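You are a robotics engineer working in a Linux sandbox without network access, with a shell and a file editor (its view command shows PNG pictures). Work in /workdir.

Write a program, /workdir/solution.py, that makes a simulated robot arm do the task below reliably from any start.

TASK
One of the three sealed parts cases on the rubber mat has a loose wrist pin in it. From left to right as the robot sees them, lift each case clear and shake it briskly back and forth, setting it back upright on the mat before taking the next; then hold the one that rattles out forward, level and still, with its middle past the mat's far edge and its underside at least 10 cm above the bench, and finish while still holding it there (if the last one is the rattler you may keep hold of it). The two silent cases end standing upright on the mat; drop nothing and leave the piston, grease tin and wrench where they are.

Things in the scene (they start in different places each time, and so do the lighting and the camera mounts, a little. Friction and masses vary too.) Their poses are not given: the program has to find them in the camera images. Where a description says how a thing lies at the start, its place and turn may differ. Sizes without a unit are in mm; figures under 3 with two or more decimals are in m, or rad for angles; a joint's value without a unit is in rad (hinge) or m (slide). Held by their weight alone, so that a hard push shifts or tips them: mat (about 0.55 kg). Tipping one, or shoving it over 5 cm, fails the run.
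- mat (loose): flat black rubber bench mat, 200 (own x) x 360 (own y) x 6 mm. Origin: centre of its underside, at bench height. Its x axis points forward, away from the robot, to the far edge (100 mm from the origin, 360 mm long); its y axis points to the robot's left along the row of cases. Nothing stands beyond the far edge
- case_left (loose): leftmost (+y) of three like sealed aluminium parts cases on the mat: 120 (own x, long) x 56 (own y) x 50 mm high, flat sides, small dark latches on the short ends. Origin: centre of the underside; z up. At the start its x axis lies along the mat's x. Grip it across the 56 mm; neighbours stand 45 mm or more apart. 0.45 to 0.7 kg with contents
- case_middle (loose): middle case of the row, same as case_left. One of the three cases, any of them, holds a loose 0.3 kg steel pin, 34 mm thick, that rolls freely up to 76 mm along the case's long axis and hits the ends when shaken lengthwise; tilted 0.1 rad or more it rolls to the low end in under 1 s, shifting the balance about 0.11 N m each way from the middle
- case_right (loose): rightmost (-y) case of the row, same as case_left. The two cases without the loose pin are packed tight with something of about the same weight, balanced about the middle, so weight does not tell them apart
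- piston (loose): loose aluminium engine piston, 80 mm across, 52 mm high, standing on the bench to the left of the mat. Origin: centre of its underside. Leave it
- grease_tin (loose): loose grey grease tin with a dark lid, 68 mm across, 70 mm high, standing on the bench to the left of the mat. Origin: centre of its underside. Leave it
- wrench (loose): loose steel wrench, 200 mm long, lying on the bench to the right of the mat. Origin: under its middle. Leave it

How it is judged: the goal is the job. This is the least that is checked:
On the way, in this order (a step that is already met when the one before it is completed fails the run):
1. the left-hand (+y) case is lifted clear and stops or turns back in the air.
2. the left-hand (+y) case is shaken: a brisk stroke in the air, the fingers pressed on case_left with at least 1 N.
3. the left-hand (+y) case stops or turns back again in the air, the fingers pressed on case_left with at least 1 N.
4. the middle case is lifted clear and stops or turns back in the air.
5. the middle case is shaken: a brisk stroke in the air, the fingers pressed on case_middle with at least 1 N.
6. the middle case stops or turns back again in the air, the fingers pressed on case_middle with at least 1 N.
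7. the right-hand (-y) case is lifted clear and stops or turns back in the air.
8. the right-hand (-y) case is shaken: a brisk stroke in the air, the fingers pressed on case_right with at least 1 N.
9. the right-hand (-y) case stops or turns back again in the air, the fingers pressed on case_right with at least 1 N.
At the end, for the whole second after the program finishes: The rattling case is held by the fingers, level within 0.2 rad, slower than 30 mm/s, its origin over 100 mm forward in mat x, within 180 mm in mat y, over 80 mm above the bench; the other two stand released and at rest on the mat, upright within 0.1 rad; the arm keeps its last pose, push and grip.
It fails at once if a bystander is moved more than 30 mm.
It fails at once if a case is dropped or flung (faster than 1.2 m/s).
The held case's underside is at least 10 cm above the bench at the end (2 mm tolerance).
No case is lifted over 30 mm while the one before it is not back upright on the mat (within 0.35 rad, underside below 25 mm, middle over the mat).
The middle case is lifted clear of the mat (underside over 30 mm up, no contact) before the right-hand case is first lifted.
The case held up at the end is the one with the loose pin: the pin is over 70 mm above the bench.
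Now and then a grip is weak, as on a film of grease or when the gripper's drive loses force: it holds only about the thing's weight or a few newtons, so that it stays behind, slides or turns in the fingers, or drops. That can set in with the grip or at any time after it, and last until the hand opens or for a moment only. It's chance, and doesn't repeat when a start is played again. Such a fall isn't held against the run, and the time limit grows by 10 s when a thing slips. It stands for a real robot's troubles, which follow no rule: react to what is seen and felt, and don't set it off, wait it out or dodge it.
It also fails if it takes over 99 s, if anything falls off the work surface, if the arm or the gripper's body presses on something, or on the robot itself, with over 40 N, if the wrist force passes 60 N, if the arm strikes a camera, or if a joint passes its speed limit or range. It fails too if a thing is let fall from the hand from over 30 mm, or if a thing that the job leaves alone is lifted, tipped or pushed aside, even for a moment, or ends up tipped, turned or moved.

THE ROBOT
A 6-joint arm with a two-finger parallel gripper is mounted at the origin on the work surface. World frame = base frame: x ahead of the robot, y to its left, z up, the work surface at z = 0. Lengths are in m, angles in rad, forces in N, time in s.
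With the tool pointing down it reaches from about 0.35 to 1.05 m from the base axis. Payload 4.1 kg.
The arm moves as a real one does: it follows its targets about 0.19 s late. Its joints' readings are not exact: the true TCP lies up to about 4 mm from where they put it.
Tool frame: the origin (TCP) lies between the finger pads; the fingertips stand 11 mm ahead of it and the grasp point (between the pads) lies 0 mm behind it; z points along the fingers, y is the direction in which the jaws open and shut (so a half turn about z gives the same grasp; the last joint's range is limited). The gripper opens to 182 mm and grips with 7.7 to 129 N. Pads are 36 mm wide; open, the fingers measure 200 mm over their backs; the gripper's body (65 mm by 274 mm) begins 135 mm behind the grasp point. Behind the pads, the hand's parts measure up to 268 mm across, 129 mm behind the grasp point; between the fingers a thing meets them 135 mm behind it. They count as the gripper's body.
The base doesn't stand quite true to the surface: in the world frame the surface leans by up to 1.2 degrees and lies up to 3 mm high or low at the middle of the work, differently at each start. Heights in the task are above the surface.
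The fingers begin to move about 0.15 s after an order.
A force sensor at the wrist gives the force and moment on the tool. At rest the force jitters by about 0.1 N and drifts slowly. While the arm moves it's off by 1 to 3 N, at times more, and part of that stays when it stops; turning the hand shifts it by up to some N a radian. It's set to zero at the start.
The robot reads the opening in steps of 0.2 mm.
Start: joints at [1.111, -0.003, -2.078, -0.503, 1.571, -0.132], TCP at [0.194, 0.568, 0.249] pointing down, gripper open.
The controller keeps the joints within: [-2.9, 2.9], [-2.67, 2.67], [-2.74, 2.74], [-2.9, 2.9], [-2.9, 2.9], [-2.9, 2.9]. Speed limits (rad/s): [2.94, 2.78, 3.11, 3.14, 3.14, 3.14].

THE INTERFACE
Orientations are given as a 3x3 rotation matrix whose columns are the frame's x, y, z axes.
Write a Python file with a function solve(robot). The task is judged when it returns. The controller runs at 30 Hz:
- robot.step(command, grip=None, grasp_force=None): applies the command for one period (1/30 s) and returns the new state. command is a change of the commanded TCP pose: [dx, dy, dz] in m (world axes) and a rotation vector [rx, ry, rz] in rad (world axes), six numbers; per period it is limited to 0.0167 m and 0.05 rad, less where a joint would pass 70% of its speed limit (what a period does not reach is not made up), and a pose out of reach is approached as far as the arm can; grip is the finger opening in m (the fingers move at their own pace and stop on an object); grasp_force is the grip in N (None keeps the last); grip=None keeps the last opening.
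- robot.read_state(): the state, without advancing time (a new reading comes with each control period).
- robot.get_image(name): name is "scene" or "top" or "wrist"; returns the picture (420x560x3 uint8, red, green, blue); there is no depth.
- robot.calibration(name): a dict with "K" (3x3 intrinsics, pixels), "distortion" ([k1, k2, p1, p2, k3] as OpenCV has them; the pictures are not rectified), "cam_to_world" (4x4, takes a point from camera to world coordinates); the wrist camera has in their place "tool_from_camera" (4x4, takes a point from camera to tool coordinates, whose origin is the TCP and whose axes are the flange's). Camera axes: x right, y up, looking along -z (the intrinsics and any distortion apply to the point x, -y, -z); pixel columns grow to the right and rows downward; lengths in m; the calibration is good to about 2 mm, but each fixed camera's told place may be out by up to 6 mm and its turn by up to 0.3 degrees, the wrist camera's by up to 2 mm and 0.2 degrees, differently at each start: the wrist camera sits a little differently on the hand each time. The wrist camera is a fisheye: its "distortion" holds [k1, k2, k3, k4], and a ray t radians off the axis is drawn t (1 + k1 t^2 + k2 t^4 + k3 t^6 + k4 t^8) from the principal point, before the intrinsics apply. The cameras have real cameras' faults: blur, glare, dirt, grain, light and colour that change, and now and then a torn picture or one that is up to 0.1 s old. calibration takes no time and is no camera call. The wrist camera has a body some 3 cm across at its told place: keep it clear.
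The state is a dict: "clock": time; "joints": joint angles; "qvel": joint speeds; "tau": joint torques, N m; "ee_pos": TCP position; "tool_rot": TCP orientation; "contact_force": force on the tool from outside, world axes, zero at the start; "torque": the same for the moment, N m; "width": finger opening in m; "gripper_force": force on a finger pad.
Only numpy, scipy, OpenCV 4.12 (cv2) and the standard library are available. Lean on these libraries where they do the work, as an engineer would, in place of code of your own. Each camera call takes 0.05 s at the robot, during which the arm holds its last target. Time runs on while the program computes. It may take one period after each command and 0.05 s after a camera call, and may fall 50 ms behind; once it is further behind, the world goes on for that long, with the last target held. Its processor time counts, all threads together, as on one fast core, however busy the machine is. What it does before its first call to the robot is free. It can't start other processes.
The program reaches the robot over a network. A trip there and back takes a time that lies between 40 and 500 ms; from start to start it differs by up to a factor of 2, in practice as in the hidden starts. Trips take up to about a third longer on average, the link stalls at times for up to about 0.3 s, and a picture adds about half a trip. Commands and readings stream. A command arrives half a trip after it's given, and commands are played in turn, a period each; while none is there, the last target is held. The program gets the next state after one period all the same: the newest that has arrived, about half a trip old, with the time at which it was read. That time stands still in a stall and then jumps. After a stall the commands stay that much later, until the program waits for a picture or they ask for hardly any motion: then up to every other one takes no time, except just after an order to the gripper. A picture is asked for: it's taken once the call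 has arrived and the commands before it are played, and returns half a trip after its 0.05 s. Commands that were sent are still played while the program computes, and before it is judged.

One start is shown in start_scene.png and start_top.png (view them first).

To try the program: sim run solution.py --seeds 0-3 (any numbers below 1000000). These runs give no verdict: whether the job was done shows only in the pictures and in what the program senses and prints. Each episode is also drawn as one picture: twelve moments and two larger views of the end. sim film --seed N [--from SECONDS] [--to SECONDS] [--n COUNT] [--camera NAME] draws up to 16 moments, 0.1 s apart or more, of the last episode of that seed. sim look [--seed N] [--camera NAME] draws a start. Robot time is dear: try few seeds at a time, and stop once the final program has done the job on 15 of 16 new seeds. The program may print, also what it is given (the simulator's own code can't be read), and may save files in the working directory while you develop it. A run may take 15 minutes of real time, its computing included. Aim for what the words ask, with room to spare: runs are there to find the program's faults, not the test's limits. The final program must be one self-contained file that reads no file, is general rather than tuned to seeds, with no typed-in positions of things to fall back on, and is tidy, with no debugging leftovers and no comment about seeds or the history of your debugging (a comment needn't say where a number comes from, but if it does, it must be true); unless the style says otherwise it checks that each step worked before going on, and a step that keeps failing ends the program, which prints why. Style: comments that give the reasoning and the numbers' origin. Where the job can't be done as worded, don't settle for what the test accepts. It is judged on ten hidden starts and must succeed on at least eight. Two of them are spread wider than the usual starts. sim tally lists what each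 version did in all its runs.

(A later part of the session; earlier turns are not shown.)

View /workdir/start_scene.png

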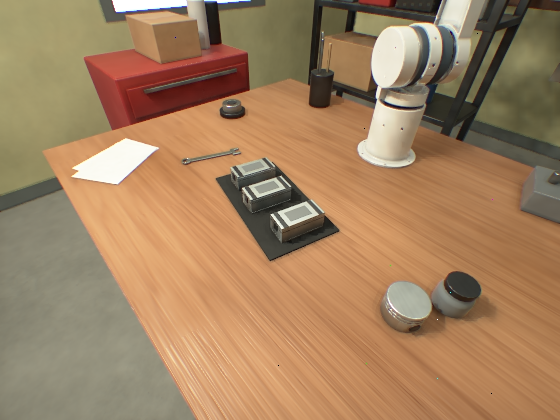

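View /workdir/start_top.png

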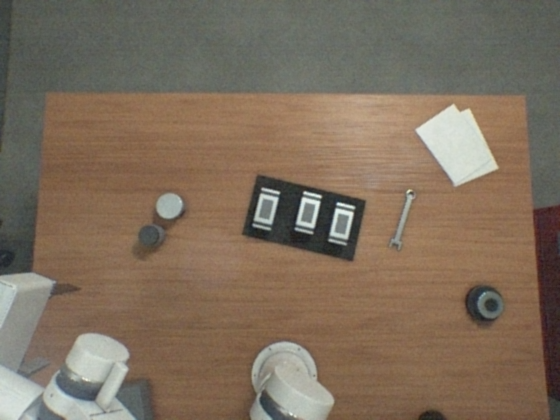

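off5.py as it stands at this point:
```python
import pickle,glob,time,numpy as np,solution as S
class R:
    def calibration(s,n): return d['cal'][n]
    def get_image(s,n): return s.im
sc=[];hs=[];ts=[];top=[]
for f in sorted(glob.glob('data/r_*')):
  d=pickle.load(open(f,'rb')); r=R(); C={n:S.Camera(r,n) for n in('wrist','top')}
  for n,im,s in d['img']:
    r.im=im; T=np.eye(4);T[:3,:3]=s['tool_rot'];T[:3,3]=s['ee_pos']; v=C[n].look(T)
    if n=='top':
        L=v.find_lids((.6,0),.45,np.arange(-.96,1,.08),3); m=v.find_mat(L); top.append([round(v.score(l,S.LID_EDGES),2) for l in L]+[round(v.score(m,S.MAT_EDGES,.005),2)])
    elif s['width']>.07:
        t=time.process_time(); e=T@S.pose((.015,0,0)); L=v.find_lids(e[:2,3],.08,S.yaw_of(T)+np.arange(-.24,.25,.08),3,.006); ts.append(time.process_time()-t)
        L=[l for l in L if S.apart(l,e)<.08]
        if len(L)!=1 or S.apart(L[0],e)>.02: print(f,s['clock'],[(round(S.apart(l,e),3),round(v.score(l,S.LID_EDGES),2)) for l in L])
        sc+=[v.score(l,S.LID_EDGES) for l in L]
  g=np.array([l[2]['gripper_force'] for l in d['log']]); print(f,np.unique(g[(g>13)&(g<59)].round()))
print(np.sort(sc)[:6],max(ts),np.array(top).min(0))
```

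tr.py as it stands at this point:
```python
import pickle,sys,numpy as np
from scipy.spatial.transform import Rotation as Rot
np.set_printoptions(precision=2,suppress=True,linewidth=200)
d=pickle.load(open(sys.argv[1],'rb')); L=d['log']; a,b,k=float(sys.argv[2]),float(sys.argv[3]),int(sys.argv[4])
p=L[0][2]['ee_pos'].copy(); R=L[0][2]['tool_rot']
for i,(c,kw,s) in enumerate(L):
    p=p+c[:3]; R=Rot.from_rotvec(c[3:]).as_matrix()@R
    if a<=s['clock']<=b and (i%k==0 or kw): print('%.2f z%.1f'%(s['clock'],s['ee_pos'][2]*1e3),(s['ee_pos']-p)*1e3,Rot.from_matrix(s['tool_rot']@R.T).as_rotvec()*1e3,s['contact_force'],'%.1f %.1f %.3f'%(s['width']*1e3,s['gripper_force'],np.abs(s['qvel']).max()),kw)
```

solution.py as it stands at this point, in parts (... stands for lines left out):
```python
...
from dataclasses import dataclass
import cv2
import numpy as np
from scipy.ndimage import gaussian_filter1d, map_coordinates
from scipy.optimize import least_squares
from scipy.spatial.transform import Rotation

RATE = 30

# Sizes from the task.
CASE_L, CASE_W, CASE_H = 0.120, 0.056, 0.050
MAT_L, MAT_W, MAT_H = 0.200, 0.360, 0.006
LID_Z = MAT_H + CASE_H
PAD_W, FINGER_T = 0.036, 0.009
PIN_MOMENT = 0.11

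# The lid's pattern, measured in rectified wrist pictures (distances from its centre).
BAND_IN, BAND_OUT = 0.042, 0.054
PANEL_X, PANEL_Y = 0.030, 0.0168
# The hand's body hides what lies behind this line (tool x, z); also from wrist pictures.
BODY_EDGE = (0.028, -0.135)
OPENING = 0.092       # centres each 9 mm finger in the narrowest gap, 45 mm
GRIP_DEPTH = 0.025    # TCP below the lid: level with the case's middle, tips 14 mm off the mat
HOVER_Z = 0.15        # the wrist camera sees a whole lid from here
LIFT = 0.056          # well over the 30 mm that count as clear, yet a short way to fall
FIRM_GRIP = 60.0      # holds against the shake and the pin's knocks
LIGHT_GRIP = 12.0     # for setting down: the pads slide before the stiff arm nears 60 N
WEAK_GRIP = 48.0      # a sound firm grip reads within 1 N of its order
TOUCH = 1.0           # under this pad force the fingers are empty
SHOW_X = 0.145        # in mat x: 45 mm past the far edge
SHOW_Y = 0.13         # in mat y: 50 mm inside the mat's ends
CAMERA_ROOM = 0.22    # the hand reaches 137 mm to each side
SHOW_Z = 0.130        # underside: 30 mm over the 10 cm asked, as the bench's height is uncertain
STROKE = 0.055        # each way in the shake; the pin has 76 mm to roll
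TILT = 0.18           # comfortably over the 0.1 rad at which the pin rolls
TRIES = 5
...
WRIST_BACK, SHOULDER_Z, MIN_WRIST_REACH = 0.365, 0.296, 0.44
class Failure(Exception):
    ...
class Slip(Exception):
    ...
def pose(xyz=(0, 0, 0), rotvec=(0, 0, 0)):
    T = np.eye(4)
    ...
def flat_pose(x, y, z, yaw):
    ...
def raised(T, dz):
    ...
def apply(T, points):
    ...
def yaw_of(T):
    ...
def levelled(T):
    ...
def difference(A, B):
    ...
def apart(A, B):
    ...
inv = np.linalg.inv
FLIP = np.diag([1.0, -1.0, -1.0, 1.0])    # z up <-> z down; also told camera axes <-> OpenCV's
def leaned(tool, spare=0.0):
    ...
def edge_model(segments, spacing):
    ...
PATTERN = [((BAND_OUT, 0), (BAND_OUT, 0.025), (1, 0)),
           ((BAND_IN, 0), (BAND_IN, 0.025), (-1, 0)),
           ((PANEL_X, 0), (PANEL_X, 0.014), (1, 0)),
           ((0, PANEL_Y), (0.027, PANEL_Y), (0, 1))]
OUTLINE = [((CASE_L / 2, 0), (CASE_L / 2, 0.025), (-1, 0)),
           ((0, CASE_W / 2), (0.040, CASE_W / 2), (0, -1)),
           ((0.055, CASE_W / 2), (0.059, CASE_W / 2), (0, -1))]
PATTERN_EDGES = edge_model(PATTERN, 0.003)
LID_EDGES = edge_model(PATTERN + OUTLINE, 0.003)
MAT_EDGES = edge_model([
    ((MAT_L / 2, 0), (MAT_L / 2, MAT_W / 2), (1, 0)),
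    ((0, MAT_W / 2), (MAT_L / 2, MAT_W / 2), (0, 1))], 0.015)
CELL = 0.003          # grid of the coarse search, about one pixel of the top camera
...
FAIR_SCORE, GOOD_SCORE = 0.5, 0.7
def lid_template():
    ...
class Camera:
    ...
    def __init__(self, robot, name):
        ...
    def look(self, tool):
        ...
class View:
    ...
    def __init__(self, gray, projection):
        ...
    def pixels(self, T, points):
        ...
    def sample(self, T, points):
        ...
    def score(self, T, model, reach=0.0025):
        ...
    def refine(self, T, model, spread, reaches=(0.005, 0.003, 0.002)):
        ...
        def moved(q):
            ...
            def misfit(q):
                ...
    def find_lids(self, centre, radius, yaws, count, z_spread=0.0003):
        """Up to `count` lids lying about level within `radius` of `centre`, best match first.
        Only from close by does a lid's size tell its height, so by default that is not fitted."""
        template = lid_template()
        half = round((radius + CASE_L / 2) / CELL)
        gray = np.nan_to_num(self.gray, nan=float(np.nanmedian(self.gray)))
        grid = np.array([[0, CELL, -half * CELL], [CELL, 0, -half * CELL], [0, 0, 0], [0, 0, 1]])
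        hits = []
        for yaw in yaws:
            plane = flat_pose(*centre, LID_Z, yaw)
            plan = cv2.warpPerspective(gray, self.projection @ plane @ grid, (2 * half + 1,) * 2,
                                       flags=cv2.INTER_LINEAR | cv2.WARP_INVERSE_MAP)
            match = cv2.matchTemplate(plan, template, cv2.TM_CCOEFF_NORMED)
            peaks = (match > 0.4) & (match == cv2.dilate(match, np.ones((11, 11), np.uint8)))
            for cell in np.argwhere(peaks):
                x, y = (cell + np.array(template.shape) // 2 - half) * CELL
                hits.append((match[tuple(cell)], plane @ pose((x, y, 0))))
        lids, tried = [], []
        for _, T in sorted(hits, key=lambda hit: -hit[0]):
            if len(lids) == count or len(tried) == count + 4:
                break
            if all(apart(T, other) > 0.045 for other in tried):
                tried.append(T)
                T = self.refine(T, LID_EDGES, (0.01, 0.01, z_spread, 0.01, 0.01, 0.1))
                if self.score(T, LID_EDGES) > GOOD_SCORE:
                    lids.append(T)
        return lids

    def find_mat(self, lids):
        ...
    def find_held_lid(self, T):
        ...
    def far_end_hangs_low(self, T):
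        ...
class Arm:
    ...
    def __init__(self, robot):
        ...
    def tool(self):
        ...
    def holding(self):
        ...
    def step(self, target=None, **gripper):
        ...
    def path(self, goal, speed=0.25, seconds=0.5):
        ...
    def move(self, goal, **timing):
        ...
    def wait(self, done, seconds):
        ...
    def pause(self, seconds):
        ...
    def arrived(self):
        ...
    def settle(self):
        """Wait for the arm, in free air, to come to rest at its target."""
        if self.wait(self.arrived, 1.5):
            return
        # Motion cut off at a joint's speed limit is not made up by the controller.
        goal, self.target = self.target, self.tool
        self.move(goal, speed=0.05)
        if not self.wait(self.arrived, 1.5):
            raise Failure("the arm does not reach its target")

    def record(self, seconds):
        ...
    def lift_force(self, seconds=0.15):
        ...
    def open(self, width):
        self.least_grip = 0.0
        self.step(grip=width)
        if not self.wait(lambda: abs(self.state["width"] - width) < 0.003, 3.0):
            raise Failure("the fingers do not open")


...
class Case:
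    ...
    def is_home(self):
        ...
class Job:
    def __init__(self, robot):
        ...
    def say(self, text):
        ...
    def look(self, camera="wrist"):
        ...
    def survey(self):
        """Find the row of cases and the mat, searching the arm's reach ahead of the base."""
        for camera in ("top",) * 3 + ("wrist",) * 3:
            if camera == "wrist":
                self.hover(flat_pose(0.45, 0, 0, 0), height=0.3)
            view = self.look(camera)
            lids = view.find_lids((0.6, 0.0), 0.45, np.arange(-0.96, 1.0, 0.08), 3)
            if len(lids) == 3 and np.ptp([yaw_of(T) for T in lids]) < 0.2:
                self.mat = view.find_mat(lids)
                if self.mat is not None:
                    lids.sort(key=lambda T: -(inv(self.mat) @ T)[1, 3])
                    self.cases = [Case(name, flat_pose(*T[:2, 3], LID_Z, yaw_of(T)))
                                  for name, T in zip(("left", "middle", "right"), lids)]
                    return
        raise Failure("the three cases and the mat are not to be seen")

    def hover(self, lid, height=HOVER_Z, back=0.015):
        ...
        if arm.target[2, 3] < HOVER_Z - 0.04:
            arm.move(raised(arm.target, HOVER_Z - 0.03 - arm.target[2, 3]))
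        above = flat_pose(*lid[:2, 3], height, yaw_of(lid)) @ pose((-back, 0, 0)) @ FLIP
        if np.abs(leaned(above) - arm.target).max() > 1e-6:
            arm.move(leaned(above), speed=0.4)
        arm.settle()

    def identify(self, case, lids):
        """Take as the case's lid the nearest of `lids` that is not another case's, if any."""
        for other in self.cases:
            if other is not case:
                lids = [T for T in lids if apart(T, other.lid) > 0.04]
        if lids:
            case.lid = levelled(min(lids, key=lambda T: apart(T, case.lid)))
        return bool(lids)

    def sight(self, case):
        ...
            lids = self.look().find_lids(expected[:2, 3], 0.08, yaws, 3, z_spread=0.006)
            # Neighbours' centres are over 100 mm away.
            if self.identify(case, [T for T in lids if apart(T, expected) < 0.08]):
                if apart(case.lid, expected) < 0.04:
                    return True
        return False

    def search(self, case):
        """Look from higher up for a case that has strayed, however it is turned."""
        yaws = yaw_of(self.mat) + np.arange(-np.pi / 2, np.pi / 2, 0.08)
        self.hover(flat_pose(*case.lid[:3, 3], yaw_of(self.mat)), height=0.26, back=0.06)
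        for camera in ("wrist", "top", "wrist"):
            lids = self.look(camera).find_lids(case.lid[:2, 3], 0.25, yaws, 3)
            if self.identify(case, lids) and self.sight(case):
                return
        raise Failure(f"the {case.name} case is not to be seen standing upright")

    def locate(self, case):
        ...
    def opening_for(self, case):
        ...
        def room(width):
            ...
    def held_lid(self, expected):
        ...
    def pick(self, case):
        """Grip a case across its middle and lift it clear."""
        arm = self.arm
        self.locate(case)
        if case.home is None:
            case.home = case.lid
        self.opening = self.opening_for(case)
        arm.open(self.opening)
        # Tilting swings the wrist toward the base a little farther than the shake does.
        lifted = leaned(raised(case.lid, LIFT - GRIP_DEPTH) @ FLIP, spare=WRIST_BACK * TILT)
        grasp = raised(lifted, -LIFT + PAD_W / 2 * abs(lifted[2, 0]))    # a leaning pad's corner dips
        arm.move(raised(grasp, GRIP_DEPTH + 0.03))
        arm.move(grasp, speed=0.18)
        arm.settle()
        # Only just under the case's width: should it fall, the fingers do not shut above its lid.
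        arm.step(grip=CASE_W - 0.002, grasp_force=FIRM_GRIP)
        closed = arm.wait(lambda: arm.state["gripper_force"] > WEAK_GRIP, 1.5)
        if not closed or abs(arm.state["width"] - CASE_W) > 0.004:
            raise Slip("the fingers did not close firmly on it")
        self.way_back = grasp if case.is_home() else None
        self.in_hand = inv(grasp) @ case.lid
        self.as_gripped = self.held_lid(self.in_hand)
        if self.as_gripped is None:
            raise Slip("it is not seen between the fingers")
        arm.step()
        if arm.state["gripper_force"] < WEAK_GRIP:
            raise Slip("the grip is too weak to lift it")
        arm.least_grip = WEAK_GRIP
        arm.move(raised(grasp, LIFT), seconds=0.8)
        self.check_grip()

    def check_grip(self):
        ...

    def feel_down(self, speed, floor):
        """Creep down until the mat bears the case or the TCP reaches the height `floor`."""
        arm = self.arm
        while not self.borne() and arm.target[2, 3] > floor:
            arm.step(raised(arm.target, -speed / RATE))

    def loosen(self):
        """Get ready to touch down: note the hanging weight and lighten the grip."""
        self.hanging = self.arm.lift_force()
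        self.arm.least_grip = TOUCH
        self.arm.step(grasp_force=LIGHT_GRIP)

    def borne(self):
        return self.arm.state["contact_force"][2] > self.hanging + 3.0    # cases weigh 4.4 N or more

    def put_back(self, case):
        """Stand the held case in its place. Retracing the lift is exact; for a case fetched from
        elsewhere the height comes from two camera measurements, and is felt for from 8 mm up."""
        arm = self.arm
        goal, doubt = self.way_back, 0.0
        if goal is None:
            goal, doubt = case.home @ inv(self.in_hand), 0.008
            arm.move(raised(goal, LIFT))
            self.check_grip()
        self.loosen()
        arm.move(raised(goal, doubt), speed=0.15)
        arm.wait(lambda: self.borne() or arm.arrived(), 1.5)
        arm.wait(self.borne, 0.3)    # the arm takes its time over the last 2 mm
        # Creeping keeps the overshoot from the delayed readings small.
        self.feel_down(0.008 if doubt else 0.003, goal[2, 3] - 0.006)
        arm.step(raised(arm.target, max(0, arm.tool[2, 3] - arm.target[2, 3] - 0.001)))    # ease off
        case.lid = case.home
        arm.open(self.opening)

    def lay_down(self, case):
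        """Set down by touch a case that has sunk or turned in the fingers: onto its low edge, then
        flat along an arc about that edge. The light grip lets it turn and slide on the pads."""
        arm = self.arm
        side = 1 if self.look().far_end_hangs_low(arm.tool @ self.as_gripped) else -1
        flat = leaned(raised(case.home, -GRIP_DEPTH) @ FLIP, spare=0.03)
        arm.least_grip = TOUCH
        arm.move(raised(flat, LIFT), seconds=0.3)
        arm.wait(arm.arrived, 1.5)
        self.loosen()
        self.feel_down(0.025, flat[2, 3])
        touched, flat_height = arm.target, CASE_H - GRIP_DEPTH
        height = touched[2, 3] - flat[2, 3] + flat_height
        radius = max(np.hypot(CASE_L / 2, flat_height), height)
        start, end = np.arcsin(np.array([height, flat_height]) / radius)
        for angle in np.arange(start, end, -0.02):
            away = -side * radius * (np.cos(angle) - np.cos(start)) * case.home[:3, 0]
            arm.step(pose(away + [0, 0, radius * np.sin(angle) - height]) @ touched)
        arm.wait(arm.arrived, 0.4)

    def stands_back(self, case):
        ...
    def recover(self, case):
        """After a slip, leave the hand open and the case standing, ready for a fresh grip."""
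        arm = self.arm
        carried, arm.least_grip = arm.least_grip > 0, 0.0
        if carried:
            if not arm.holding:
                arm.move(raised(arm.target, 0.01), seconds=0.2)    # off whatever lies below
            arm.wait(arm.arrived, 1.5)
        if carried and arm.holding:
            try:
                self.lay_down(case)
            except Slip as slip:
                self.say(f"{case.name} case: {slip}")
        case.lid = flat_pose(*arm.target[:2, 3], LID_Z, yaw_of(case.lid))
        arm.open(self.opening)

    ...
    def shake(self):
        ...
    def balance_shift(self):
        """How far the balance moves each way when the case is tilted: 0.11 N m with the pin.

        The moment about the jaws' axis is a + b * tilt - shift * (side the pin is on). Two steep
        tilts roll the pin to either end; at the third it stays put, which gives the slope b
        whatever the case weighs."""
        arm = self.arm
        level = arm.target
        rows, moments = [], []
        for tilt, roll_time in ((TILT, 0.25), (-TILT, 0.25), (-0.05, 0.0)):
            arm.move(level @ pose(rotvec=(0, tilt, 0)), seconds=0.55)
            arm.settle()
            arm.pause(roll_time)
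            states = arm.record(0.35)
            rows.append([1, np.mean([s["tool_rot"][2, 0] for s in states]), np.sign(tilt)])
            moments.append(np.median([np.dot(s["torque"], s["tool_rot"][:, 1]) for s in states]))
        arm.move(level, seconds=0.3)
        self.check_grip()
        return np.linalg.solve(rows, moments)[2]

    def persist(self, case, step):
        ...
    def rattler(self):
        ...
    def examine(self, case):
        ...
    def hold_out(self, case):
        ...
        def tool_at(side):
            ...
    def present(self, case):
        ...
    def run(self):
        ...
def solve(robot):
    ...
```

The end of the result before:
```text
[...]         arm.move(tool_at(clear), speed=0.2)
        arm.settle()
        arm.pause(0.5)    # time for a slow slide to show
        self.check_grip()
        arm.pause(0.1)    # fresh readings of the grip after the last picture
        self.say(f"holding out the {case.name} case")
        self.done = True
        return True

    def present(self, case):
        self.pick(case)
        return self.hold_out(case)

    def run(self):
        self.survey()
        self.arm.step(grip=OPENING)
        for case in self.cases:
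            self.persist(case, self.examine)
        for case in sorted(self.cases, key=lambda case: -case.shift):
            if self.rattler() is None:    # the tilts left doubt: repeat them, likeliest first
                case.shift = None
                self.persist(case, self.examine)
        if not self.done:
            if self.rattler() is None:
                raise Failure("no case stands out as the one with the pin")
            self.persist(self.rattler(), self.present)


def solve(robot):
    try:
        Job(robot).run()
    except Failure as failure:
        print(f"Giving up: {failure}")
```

```bash
cd /workdir; python3 - <<'E'
s=open('solution.py').read()
def rep(a,b):
    global s
    assert s.count(a)==1,(s.count(a),a); s=s.replace(a,b)
def between(a,b,new):
    global s
    i=s.index(a); j=s.index(b,i); s=s[:i]+new+s[j:]
between("    def identify(","    def search(",'''    def identify(self, case, lids, within):
        """Update all cases from `lids`. The others keep the lids at their own places; `case`
        gets the nearest one left, if that is `within` reach. Says whether it is."""
        for other in self.cases:
            lids = sorted(lids, key=lambda T: apart(T, other.lid))
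            if other is not case and lids and apart(lids[0], other.lid) < 0.04:
                other.lid = levelled(lids.pop(0))
        lids = [T for T in lids if apart(T, case.lid) < within]
        if lids:
            case.lid = levelled(min(lids, key=lambda T: apart(T, case.lid)))
        return bool(lids)

    def sight(self, case):
        """Measure a case from right above, if it is about where it was; says whether it is."""
        for _ in range(3):    # a picture may be torn, or the case too far to one side
            expected = case.lid
            self.hover(expected)
            yaws = yaw_of(expected) + np.arange(-0.24, 0.25, 0.08)
            lids = self.look().find_lids(expected[:2, 3], 0.12, yaws, 3, z_spread=0.006)
            if self.identify(case, lids, within=0.09) and apart(case.lid, expected) < 0.04:
                return True
        return False

''')
rep("self.identify(case, lids) and","self.identify(case, lids, within=0.3) and")
between("    def path(","    def wait(",'''    def move(self, goal, speed=0.25, seconds=0.5):
        """A straight minimum-jerk move, whose peak rate is 1.875 times its mean. It takes
        `seconds`, or longer to stay under `speed` and under 1 rad/s."""
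        start = self.target
        shift, turn = difference(start, goal)
        seconds = max(seconds, 1.875 * np.linalg.norm(shift) / speed, 1.875 * np.linalg.norm(turn))
        for t in np.linspace(0, 1, int(np.ceil(seconds * RATE)) + 1)[1:]:
            u = t ** 3 * (10 - 15 * t + 6 * t * t)
            T = pose(rotvec=u * turn) @ start
            T[:3, 3] = start[:3, 3] + u * shift
            self.step(T)

''')
s=s.replace("self.arrived, 1.5)","self.arrived, PATIENCE)").replace("arm.arrived, 1.5)","arm.arrived, PATIENCE)").replace("arm.arrived(), 1.5)","arm.arrived(), PATIENCE)")
rep("< 0.003, 3.0)","< 0.003, 2 * PATIENCE)")
rep("TRIES = 5\n","PATIENCE = 2.0        # covers the slowest link, a stall and the arm's own lag\nTRIES = 5\n")
rep("> WEAK_GRIP, 1.5)","> WEAK_GRIP, PATIENCE)")
open('solution.py','w').write(s)
E
(cat solution.py wrap.py; sed 's/=0.062/=0.0572/' inj.py; cat <<'E'
_hook('loosen',1,6,5)
_gi=_Rec.get_image
_Rec.get_image=lambda s,n: _gi(s,n)*(0 if n=='top' else 1)
_loc=Job.locate; _n=[0]
def _locate(self,case):
    if case.name=='right' and case.home is None: case.lid=case.lid@pose((.11,0,0),(0,0,.6))
    _loc(self,case)
Job.locate=_locate
E
) > dev.py; sim run dev.py --seeds 10
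```

```text
seed 10: ran (6.73 s, 0.25 s of it while the program computed)
  peaks (forces smoothed over 0.04 s; joint_speed as a share of its limit): {'wrist_N': 1.21, 'joint_speed': 0.32}
  printed:
    Giving up: the three cases and the mat are not to be seen
    data/r_14291395.pkl
seed 10 drawn, picture: /workdir/pics/film_17_10.png
1 run
```

```bash
cd /workdir; cat > off6.py <<'E'
import pickle,cv2,numpy as np,solution as S
d=pickle.load(open('data/r_14291395.pkl','rb'))
class R:
    def calibration(s,n): return d['cal'][n]
    def get_image(s,n): return s.im
r=R(); C=S.Camera(r,'wrist'); n,im,s=d['img'][-1]; r.im=im; T=np.eye(4);T[:3,:3]=s['tool_rot'];T[:3,3]=s['ee_pos']; v=C.look(T)
S.GOOD_SCORE=0
for l in v.find_lids((.6,0),.45,np.arange(-.96,1,.08),5): print(l[:3,3],S.yaw_of(l),v.score(l,S.LID_EDGES))
cv2.imwrite('m.png',cv2.resize(np.nan_to_num(v.gray)*1.5,None,fx=2,fy=2).clip(0,255).astype('u1'))
E
python3 off6.py
```

View /workdir/m.png

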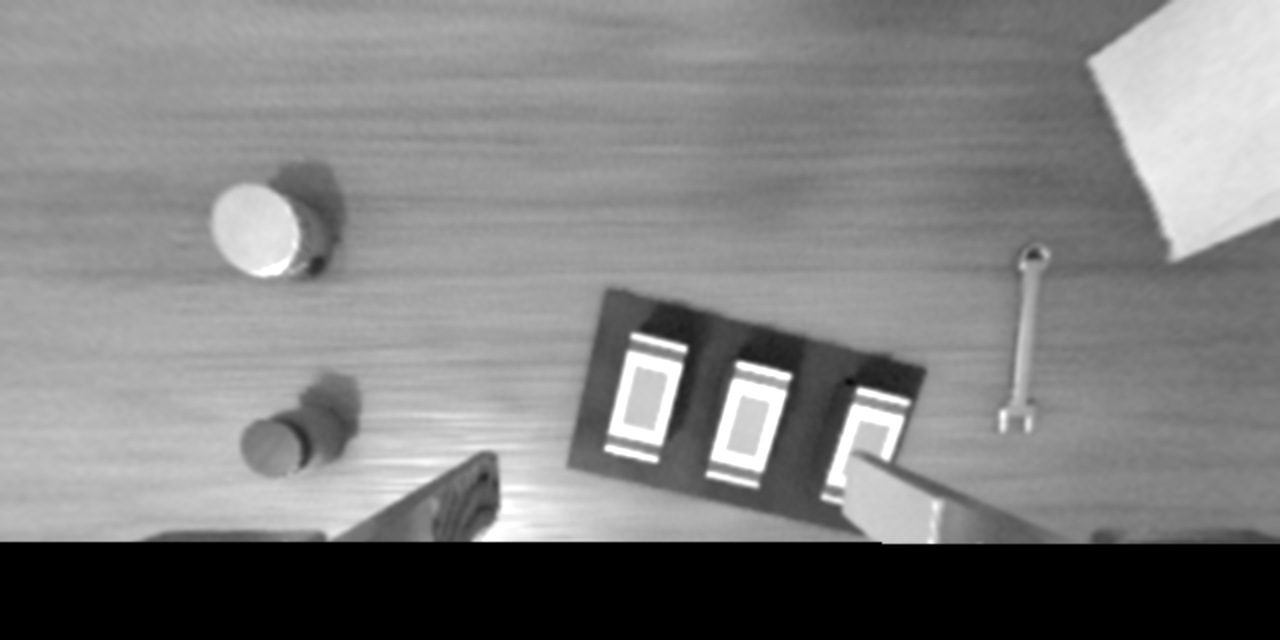

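```bash
cd /workdir; python3 - <<'E'
s=open('solution.py').read()
def rep(a,b):
    global s
    assert s.count(a)==1,(s.count(a),a); s=s.replace(a,b)
rep('''            peaks = (match > 0.4) &''','''            # Normalised correlation means nothing where the plan is blank.
            match[cv2.matchTemplate(plan, template - template.mean(), cv2.TM_CCORR) < least_contrast] = 0
            peaks = (match > 0.4) &''')
rep("        half = round((radius","        least_contrast = 10 * template.var() * template.size    # a lid 10 grey levels over the mat\n        half = round((radius")
rep('''        for camera in ("top",) * 3 + ("wrist",) * 3:
            if camera == "wrist":
                self.hover(flat_pose(0.45, 0, 0, 0), height=0.3)
''','''        for camera, y in [("top", None)] * 3 + [("wrist", 0.12), ("wrist", 0.0), ("wrist", -0.12)]:
            if camera == "wrist":    # from near the base, and from several sides as the fingers hide things
                self.hover(flat_pose(0.37, y, 0, 0), height=0.3)
''')
open('solution.py','w').write(s)
E
python3 off6.py; python3 off5.py | grep -v 'pkl \['
(cat solution.py; sed -n '/^# ---- development wrapper/,$p' dev.py) > dev2.py; sim run dev2.py --seeds 10
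```

```text
[ 0.4236359  -0.08875335  0.05610737] -0.23745655955506234 0.9976425170898438
[0.45079416 0.01491514 0.05620157] -0.23737290413124132 0.9948997497558594
[ 0.39841701 -0.20925627  0.05604229] -0.2372076430706346 0.7462569016676682
[0.60599009 0.3707466  0.05596306] 0.30401318502662666 0.25729955159700835
[0.34466883 0.13749612 0.05599402] -0.00731200579916657 0.28116315953871784
data/r_14176678.pkl 30.2 [(np.float64(0.047), np.float64(1.0))]
[0.95835979 0.95950039 0.96282871 0.97052618 0.97606285 0.98022593] 0.049573660000000075 [0.89 0.91 0.89 1.  ]
seed 10: stopped at 21.15 s: the force at the wrist passed 60 N (21.15 s, 0.21 s of it while the program computed)
  peaks (forces smoothed over 0.04 s; joint_speed as a share of its limit): {'wrist_N': 72.51, 'joint_speed': 0.47}
  printed:
     19.9 s  left case shaken; its balance shifts +0.014 N m
    INJECT loosen 19.9
     20.8 s  left case: the grip fell to 0 N
seed 10 drawn, picture: /workdir/pics/film_18_10.png
1 run
```

```bash
cd /workdir; python3 - <<'E'
s=open('solution.py').read()
def rep(a,b):
    global s
    assert s.count(a)==1,(s.count(a),a); s=s.replace(a,b)
rep('''        # Only just under the case's width: should it fall, the fingers do not shut above its lid.
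        arm.step(grip=CASE_W - 0.002,''','''        arm.step(grip=CASE_W - 0.004,''')
rep("abs(arm.state[\"width\"] - CASE_W) > 0.004","abs(arm.state[\"width\"] - CASE_W) > 0.003")
rep("PAD_W, FINGER_T = 0.036, 0.009","PAD_W, FINGER_T, TIP = 0.036, 0.009, 0.011")
rep('''    def loosen(self):
        """Get ready to touch down: note the hanging weight and lighten the grip."""
        self.hanging = self.arm.lift_force()
        self.arm.least_grip = TOUCH
        self.arm.step(grasp_force=LIGHT_GRIP)
''','''    def begin_descent(self, case):
        """Note the hanging weight, lighten the grip and sink until the fingertips are below where
        the lid will be. Should the case fall before then, they would shut and land on it, so the
        speed is kept to what half a second's delay allows, and to 8 mm/s at the lid's level."""
        arm = self.arm
        self.hanging = arm.lift_force()
        arm.least_grip = TOUCH
        arm.step(grasp_force=LIGHT_GRIP)
        safe = case.home[2, 3] + TIP - 0.003
        while arm.tool[2, 3] > safe and arm.target[2, 3] > safe - 0.015 and not self.borne():
            arm.step(raised(arm.target, -max(0.008, (arm.target[2, 3] - safe) / 0.5) / RATE))
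''')
s=s.replace("self.loosen()","self.begin_descent(case)")
rep("arm.move(raised(arm.target, 0.01), seconds=0.2)    # off whatever lies below","arm.step(raised(arm.target, 0.01))    # at once, off whatever lies below")
rep("((TILT, 0.25), (-TILT, 0.25), (-0.05, 0.0))","((TILT, 0.1), (-TILT, 0.1), (-0.05, 0.0))")
open('solution.py','w').write(s)
E
(cat solution.py; sed -n '/^# ---- development wrapper/,$p' dev.py | sed "s/_hook('loosen',1,6,5)/_hook('begin_descent',1,24,5); _hook('begin_descent',2,14,5)/") > dev2.py; sim run dev2.py --seeds 10
```

```text
seed 10: ran (78.82 s, 0.33 s of it while the program computed)
  peaks (forces smoothed over 0.04 s; joint_speed as a share of its limit): {'wrist_N': 19.08, 'joint_speed': 0.47}
  printed:
     19.6 s  left case shaken; its balance shifts +0.009 N m
    INJECT begin_descent 19.5583
     21.1 s  left case: the grip fell to 0 N
     39.1 s  middle case shaken; its balance shifts +0.114 N m
    INJECT begin_descent 39.1
     40.3 s  middle case: the grip fell to 0 N
     63.0 s  right case shaken; its balance shifts +0.015 N m
     77.4 s  holding out the middle case
    data/r_14422765.pkl
seed 10 drawn, picture: /workdir/pics/film_19_10.png
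1 run
```

View /workdir/pics/film_19_10.png

```bash
cd /workdir; python3 tr.py data/r_14422765.pkl 19.5 22.5 3 | cut -c1-140; echo; python3 tr.py data/r_14422765.pkl 62.9 67 4 | cut -c1-140; sed -n '1,/^def pose/p' solution.py
```

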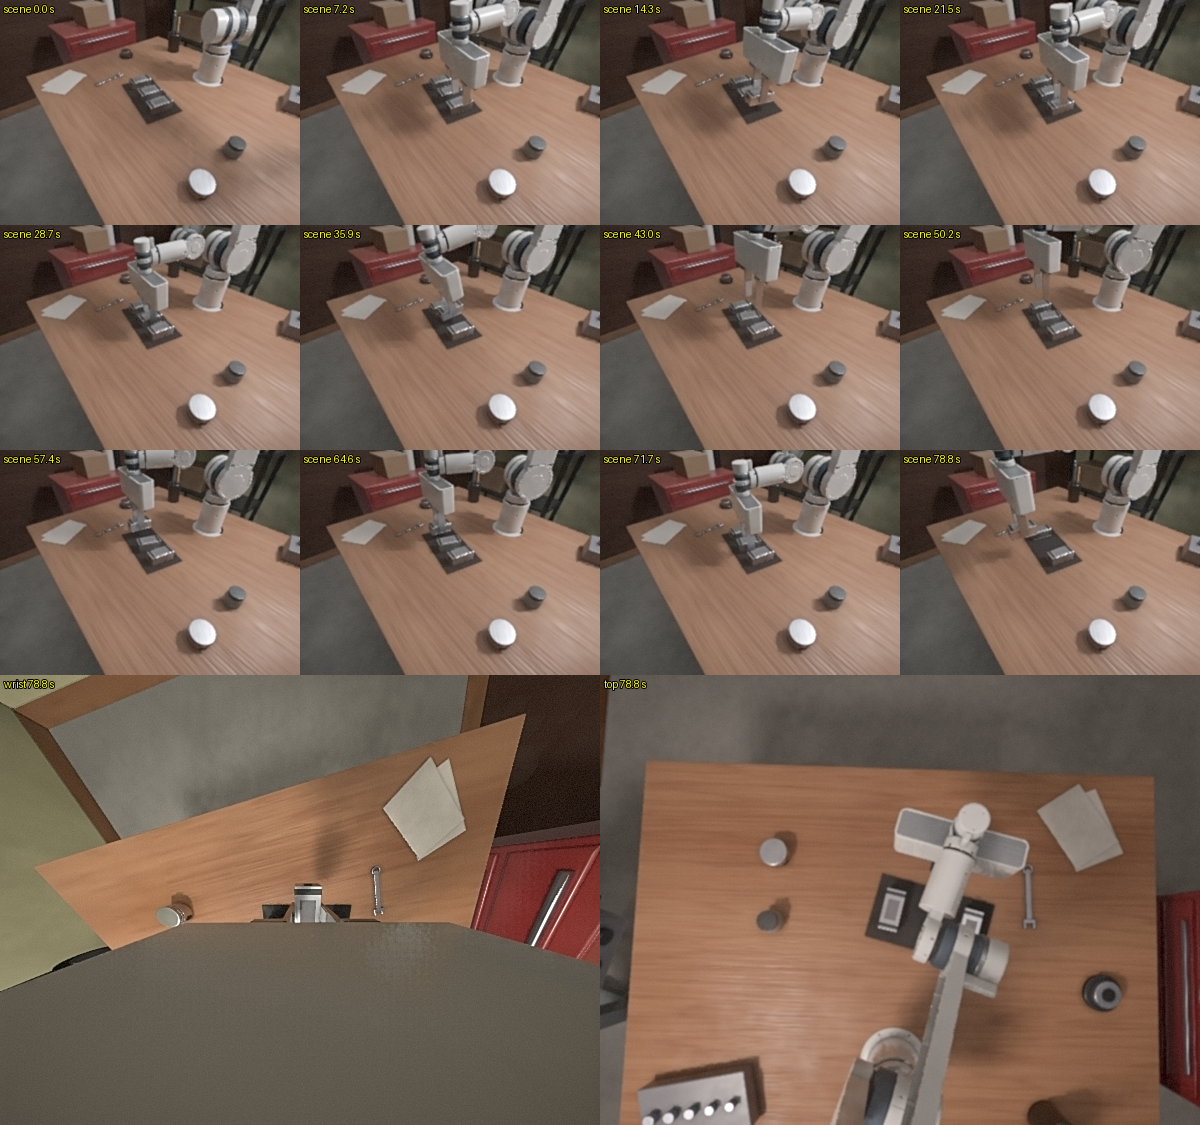

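```text
19.50 z94.0 [-0.18  0.52  0.5 ] [0.04 1.11 0.11] [ 0.47  0.07 -5.75] 55.8 60.0 0.040 {}
19.92 z94.2 [0.27 0.4  0.74] [-0.52 -1.36 -0.  ] [-0.06  0.04 -5.94] 55.8 60.0 0.005 {}
20.01 z94.2 [0.25 0.41 0.73] [-0.52 -1.34 -0.01] [ 0.04 -0.06 -5.82] 55.8 60.0 0.003 {}
20.07 z94.2 [0.24 0.41 0.72] [-0.52 -1.33 -0.01] [-0.03  0.26 -5.98] 55.8 60.0 0.003 {'grasp_force': 12.0}
20.10 z94.2 [0.23 0.41 2.35] [-0.52 -1.32 -0.01] [ 0.14 -0.04 -6.  ] 55.8 60.0 0.002 {}
20.22 z94.2 [0.21 0.41 6.6 ] [-0.51 -1.29 -0.01] [ 0.26 -0.   -5.89] 55.8 60.0 0.003 {}
20.29 z94.2 [ 0.21  0.41 10.07] [-0.52 -1.29 -0.01] [ 0.07 -0.06 -5.92] 56.0 12.0 0.003 {}
20.41 z94.6 [ 0.96  0.3  13.33] [-0.98 -4.39 -0.01] [ 0.09  0.25 -6.25] 56.0 12.0 0.089 {}
20.51 z94.0 [ 2.25  0.11 15.04] [-1.72 -9.47 -0.  ] [ 0.68  0.09 -4.63] 56.0 12.0 0.124 {}
20.60 z90.1 [ 1.63  0.2  13.03] [-1.39 -7.23 -0.01] [-0.01  0.06 -5.74] 56.0 12.0 0.135 {}
20.71 z85.0 [0.45 0.38 9.37] [-0.75 -2.92 -0.  ] [ 0.5   0.02 -6.23] 56.0 12.0 0.119 {'grip': 0.0572}
20.82 z81.3 [0.06 0.43 6.97] [-0.49 -1.15 -0.01] [ 0.17 -0.01 -6.03] 56.0 12.0 0.099 {}
20.88 z79.8 [0.08 0.43 6.1 ] [-0.47 -1.02 -0.01] [ 0.15  0.03 -5.91] 56.0 12.0 0.086 {'grip': 0.054}
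20.91 z79.3 [0.11 0.43 5.91] [-0.48 -1.05 -0.01] [ 0.12  0.19 -5.98] 56.0 12.0 0.082 {}
21.02 z77.4 [0.21 0.41 4.9 ] [-0.51 -1.28 -0.01] [ 0.29  0.3  -5.75] 56.0 12.0 0.066 {}
21.09 z76.8 [ 0.89  0.31 -5.43] [-0.77 -3.01 -0.01] [0.21 0.38 0.29] 57.0 0.0 0.061 {}
21.21 z75.6 [ 1.03 -0.22 -6.64] [-2.45 -3.07  0.03] [ 0.39 -0.38  0.07] 56.0 0.0 0.036 {}
21.32 z74.7 [ 0.86  0.04 -7.55] [-2.   -2.79  0.27] [1.56 3.29 0.88] 54.2 2.5 0.008 {}
21.42 z75.7 [-1.26  0.27 -6.62] [-1.56  1.8   0.26] [-0.25  0.27 -0.44] 54.0 0.0 0.185 {}
21.51 z78.1 [-2.57  0.47 -4.12] [-1.38  2.96  0.26] [0.39 0.02 0.03] 54.0 0.0 0.101 {}
21.61 z79.9 [-3.06  0.55 -2.39] [-1.43  2.62  0.27] [0.15 0.18 0.08] 54.0 0.0 0.046 {}
21.72 z80.4 [-3.29  0.58 -1.91] [-1.31  3.4   0.26] [ 0.33  0.28 -0.58] 54.0 0.0 0.024 {}
21.82 z81.4 [-1.81  0.36 -0.86] [-1.58  1.63  0.26] [ 0.28 -0.02 -0.15] 54.0 0.0 0.022 {}
21.85 z81.7 [-1.35  0.29 -0.54] [-1.67  1.03  0.25] [ 0.41  0.03 -0.11] 54.0 0.0 0.021 {'grip': np.float64(0.09200000000000003)}
21.90 z82.1 [-0.86  0.22 -0.18] [-1.76  0.37  0.26] [ 0.47 -0.2   0.  ] 54.0 0.0 0.012 {}
22.02 z82.5 [-0.36  0.14  0.25] [-1.87 -0.33  0.26] [ 0.27  0.06 -0.48] 54.0 0.0 0.005 {}
22.12 z82.7 [-0.18  0.12  0.44] [-1.91 -0.63  0.26] [ 0.26 -0.08 -0.12] 54.0 0.0 0.003 {}
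22.22 z82.8 [-0.05  0.1   0.56] [-1.95 -0.85  0.26] [ 0.1  -0.   -0.19] 62.5 0.0 0.002 {}
22.31 z82.9 [0.04 0.08 0.64] [-1.97 -0.98  0.26] [ 0.15  0.02 -0.15] 82.9 0.0 0.003 {}
22.42 z82.9 [0.09 0.07 0.58] [-1.98 -1.06  0.25] [ 0.31  0.1  -0.07] 91.0 0.0 0.002 {}

62.90 z91.1 [-0.29  0.54  0.47] [ 0.26  1.08 -0.46] [ 0.58  0.45 -5.06] 55.8 60.0 0.038 {}
63.35 z91.4 [0.25 0.38 0.76] [-0.56 -1.39 -0.02] [ 0.48  0.1  -4.84] 55.8 60.0 0.003 {}
63.49 z91.4 [0.23 0.39 0.74] [-0.55 -1.37 -0.01] [ 0.34  0.23 -5.24] 55.8 60.0 0.002 {'grasp_force': 12.0}
63.62 z91.3 [0.21 0.4  6.62] [-0.53 -1.34 -0.02] [ 0.39  0.39 -5.25] 55.8 60.0 0.002 {}
63.76 z91.4 [ 0.25  0.39 11.11] [-0.67 -1.59 -0.02] [-0.21  0.6  -6.2 ] 56.0 12.0 0.040 {}
63.89 z91.7 [ 1.77 -0.74 14.81] [-5.12 -7.57 -0.01] [ 0.08  0.02 -3.99] 56.0 12.0 0.122 {}
64.01 z87.1 [ 1.29 -0.39 12.82] [-3.81 -5.8  -0.02] [ 0.14 -0.56 -4.67] 56.0 12.0 0.137 {}
64.15 z80.7 [0.21 0.42 8.42] [-0.84 -1.82 -0.02] [ 0.7   0.36 -4.89] 56.0 12.0 0.110 {}
64.28 z77.3 [0.08 0.51 6.42] [-0.28 -1.05 -0.02] [ 0.06  0.22 -5.23] 56.0 12.0 0.088 {}
64.42 z74.6 [0.2  0.43 4.88] [-0.44 -1.28 -0.02] [ 0.28  0.17 -4.91] 56.0 12.0 0.067 {}
64.55 z72.9 [0.23 0.4  4.25] [-0.52 -1.39 -0.02] [ 0.2  -0.02 -4.87] 56.0 12.0 0.053 {}
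64.69 z71.4 [0.24 0.4  3.81] [-0.55 -1.43 -0.02] [ 0.25  0.09 -5.03] 56.0 12.0 0.038 {}
64.82 z70.3 [0.26 0.38 3.81] [-0.6  -1.49 -0.02] [ 0.28  0.33 -4.8 ] 56.0 12.0 0.036 {}
64.93 z69.4 [0.26 0.38 3.92] [-0.61 -1.5  -0.02] [ 0.32  0.16 -5.01] 56.0 12.0 0.031 {}
65.08 z68.1 [0.24 0.39 3.75] [-0.57 -1.44 -0.02] [ 0.33  0.17 -5.04] 56.0 12.0 0.031 {}
65.22 z67.0 [0.23 0.4  3.72] [-0.53 -1.4  -0.02] [ 0.16  0.27 -4.82] 56.0 12.0 0.033 {}
65.34 z66.0 [0.22 0.41 3.78] [-0.52 -1.37 -0.02] [ 0.05  0.26 -4.96] 56.0 12.0 0.032 {}
65.49 z64.8 [0.22 0.41 5.94] [-0.51 -1.36 -0.02] [ 0.36  0.42 -4.98] 56.0 12.0 0.036 {}
65.62 z63.8 [ 0.21  0.41 17.1 ] [-0.5  -1.35 -0.01] [ 0.21  0.29 -4.92] 56.0 12.0 0.029 {}
65.75 z62.6 [ 0.56  0.16 26.4 ] [-1.31 -2.44 -0.02] [ 0.1   0.3  -4.08] 56.0 12.0 0.116 {}
65.88 z57.6 [ 1.4  -0.46 23.01] [-3.13 -4.9  -0.01] [ 0.48  0.15 -3.81] 56.0 12.0 0.298 {}
66.02 z44.9 [ 0.29  0.35 10.34] [-0.5  -1.36 -0.02] [-0.14 -0.06 -5.29] 56.0 12.0 0.301 {}
66.15 z36.3 [-1.07  1.36  1.68] [ 2.47  2.66 -0.03] [-0.32  0.33 -5.95] 56.0 12.0 0.122 {}
66.25 z35.2 [-0.55  1.13  0.59] [ 1.57  0.82 -0.  ] [-6.8   5.15 10.25] 56.0 12.0 0.053 {'grip': np.float64(0.09200000000000003)}
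66.28 z35.3 [-0.34  0.95  0.64] [ 1.    0.09 -0.04] [-0.54  0.85 -3.35] 56.0 12.0 0.036 {}
66.42 z35.4 [0.19 0.56 0.83] [-0.15 -1.46 -0.05] [ 0.21  0.13 -5.16] 56.0 12.0 0.006 {}
66.56 z35.5 [0.31 0.47 0.88] [-0.41 -1.81 -0.04] [ 0.25  0.24 -4.75] 56.0 12.0 0.002 {}
66.68 z35.7 [0.6  0.25 1.11] [-1.07 -2.68 -0.05] [0.42 0.1  0.13] 77.1 0.0 0.003 {}
66.80 z35.7 [0.6  0.25 1.01] [-1.07 -2.68 -0.04] [0.28 0.28 0.17] 90.6 0.0 0.002 {}
66.95 z35.7 [ 0.6   0.25 -7.73] [-1.07 -2.68 -0.05] [0.05 0.25 0.3 ] 91.9 0.0 0.003 {}
"""Shake three parts cases in turn and hold out the one with the loose pin.

Seeing:  every lid carries the same pattern, whose edges are fitted in the pictures: first
         in a fixed camera, then in the wrist camera, both on the mat and in the hand.
Feeling: at 30 readings a second the pin's knocks are mostly missed, so after its shake each
         case is also tilted both ways; a loose pin shows as a step in the wrist moment.
Slips:   a case that moves in the fingers is set down, one that falls is looked for, and
         either is then gripped afresh.

Units are m, rad, N and s. Poses are 4x4 matrices; a case's pose is that of its lid's centre.
"""
from dataclasses import dataclass

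import cv2
import numpy as np
from scipy.ndimage import gaussian_filter1d, map_coordinates
from scipy.optimize import least_squares
from scipy.spatial.transform import Rotation

RATE = 30

# Sizes from the task.
CASE_L, CASE_W, CASE_H = 0.120, 0.056, 0.050
MAT_L, MAT_W, MAT_H = 0.200, 0.360, 0.006
LID_Z = MAT_H + CASE_H
PAD_W, FINGER_T, TIP = 0.036, 0.009, 0.011
PIN_MOMENT = 0.11

# The lid's pattern, measured in rectified wrist pictures (distances from its centre).
BAND_IN, BAND_OUT = 0.042, 0.054
PANEL_X, PANEL_Y = 0.030, 0.0168
# The hand's body hides what lies behind this line (tool x, z); also from wrist pictures.
BODY_EDGE = (0.028, -0.135)

OPENING = 0.092       # centres each 9 mm finger in the narrowest gap, 45 mm
GRIP_DEPTH = 0.025    # TCP below the lid: level with the case's middle, tips 14 mm off the mat
HOVER_Z = 0.15        # the wrist camera sees a whole lid from here
LIFT = 0.056          # well over the 30 mm that count as clear, yet a short way to fall
FIRM_GRIP = 60.0      # holds against the shake and the pin's knocks
LIGHT_GRIP = 12.0     # for setting down: the pads slide before the stiff arm nears 60 N
WEAK_GRIP = 48.0      # a sound firm grip reads within 1 N of its order
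TOUCH = 1.0           # under this pad force the fingers are empty
SHOW_X = 0.145        # in mat x: 45 mm past the far edge
SHOW_Y = 0.13         # in mat y: 50 mm inside the mat's ends
CAMERA_ROOM = 0.22    # the hand reaches 137 mm to each side
SHOW_Z = 0.130        # underside: 30 mm over the 10 cm asked, as the bench's height is uncertain
STROKE = 0.055        # each way in the shake; the pin has 76 mm to roll
TILT = 0.18           # comfortably over the 0.1 rad at which the pin rolls
PATIENCE = 2.0        # covers the slowest link, a stall and the arm's own lag
TRIES = 5

# The elbow nears its limit when the wrist comes this close to the shoulder (fitted to joint readings).
WRIST_BACK, SHOULDER_Z, MIN_WRIST_REACH = 0.365, 0.296, 0.44


class Failure(Exception):
    """The job cannot be carried on."""


class Slip(Exception):
    """The case is no longer held as it was gripped."""


# ---------------------------------------------------------------- geometry

def pose(xyz=(0, 0, 0), rotvec=(0, 0, 0)):
```

```bash
cd /workdir; sed -i 's/arm.target\[2, 3\] - 0.001)))    # ease off/arm.target[2, 3] - 0.002)))    # ease off/; s/in a fixed camera, then/in the top camera, then/' solution.py; grep -n "ease off" solution.py; sim run solution.py --seeds 100-105
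```

```text
609:        arm.step(raised(arm.target, max(0, arm.tool[2, 3] - arm.target[2, 3] - 0.002)))    # ease off
seed 100: ran (68.84 s, 0.12 s of it while the program computed)
  peaks (forces smoothed over 0.04 s; joint_speed as a share of its limit): {'wrist_N': 16.68, 'joint_speed': 0.52}
  printed:
     16.1 s  left case shaken; its balance shifts +0.119 N m
     34.9 s  middle case shaken; its balance shifts +0.016 N m
     54.1 s  right case shaken; its balance shifts +0.003 N m
     67.4 s  holding out the left case
seed 101: ran (69.58 s, 0.15 s of it while the program computed)
  peaks (forces smoothed over 0.04 s; joint_speed as a share of its limit): {'wrist_N': 25.6, 'joint_speed': 0.51}
  printed:
     16.2 s  left case shaken; its balance shifts +0.017 N m
     25.7 s  middle case: the grip fell to 45 N
     45.7 s  middle case shaken; its balance shifts -0.007 N m
     65.0 s  right case shaken; its balance shifts +0.117 N m
     68.2 s  holding out the right case
seed 102: ran (83.67 s, 0.12 s of it while the program computed)
  peaks (forces smoothed over 0.04 s; joint_speed as a share of its limit): {'wrist_N': 28.54, 'joint_speed': 0.52}
  printed:
      5.9 s  left case: the grip fell to 46 N
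     16.2 s  left case: the grip fell to 45 N
     31.1 s  left case shaken; its balance shifts +0.015 N m
     50.0 s  middle case shaken; its balance shifts +0.121 N m
     69.0 s  right case shaken; its balance shifts +0.020 N m
     82.3 s  holding out the middle case
seed 103: ran (82.52 s, 0.12 s of it while the program computed)
  peaks (forces smoothed over 0.04 s; joint_speed as a share of its limit): {'wrist_N': 30.68, 'joint_speed': 0.53}
  printed:
     16.0 s  left case shaken; its balance shifts -0.002 N m
     36.2 s  middle case shaken; its balance shifts +0.099 N m
     46.3 s  right case: the grip fell to 22 N
     66.9 s  right case shaken; its balance shifts +0.003 N m
     81.1 s  holding out the middle case
seed 104: ran (78.22 s, 0.12 s of it while the program computed)
  peaks (forces smoothed over 0.04 s; joint_speed as a share of its limit): {'wrist_N': 29.1, 'joint_speed': 0.5}
  printed:
     15.6 s  left case shaken; its balance shifts +0.125 N m
     28.5 s  middle case: the grip fell to 36 N
     45.1 s  middle case shaken; its balance shifts +0.016 N m
     63.7 s  right case shaken; its balance shifts +0.020 N m
     76.8 s  holding out the left case
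seed 105: ran (66.99 s, 0.13 s of it while the program computed)
  peaks (forces smoothed over 0.04 s; joint_speed as a share of its limit): {'wrist_N': 22.48, 'joint_speed': 0.51}
  printed:
     15.6 s  left case shaken; its balance shifts +0.113 N m
     33.8 s  middle case shaken; its balance shifts +0.011 N m
     51.8 s  right case shaken; its balance shifts +0.010 N m
     65.6 s  holding out the left case
seed 100 drawn, picture: /workdir/pics/film_25_100.png
seed 101 drawn, picture: /workdir/pics/film_25_101.png
seed 102 drawn, picture: /workdir/pics/film_25_102.png
seed 103 drawn, picture: /workdir/pics/film_25_103.png
seed 104 drawn, picture: /workdir/pics/film_25_104.png
seed 105 drawn, picture: /workdir/pics/film_25_105.png
6 run
```

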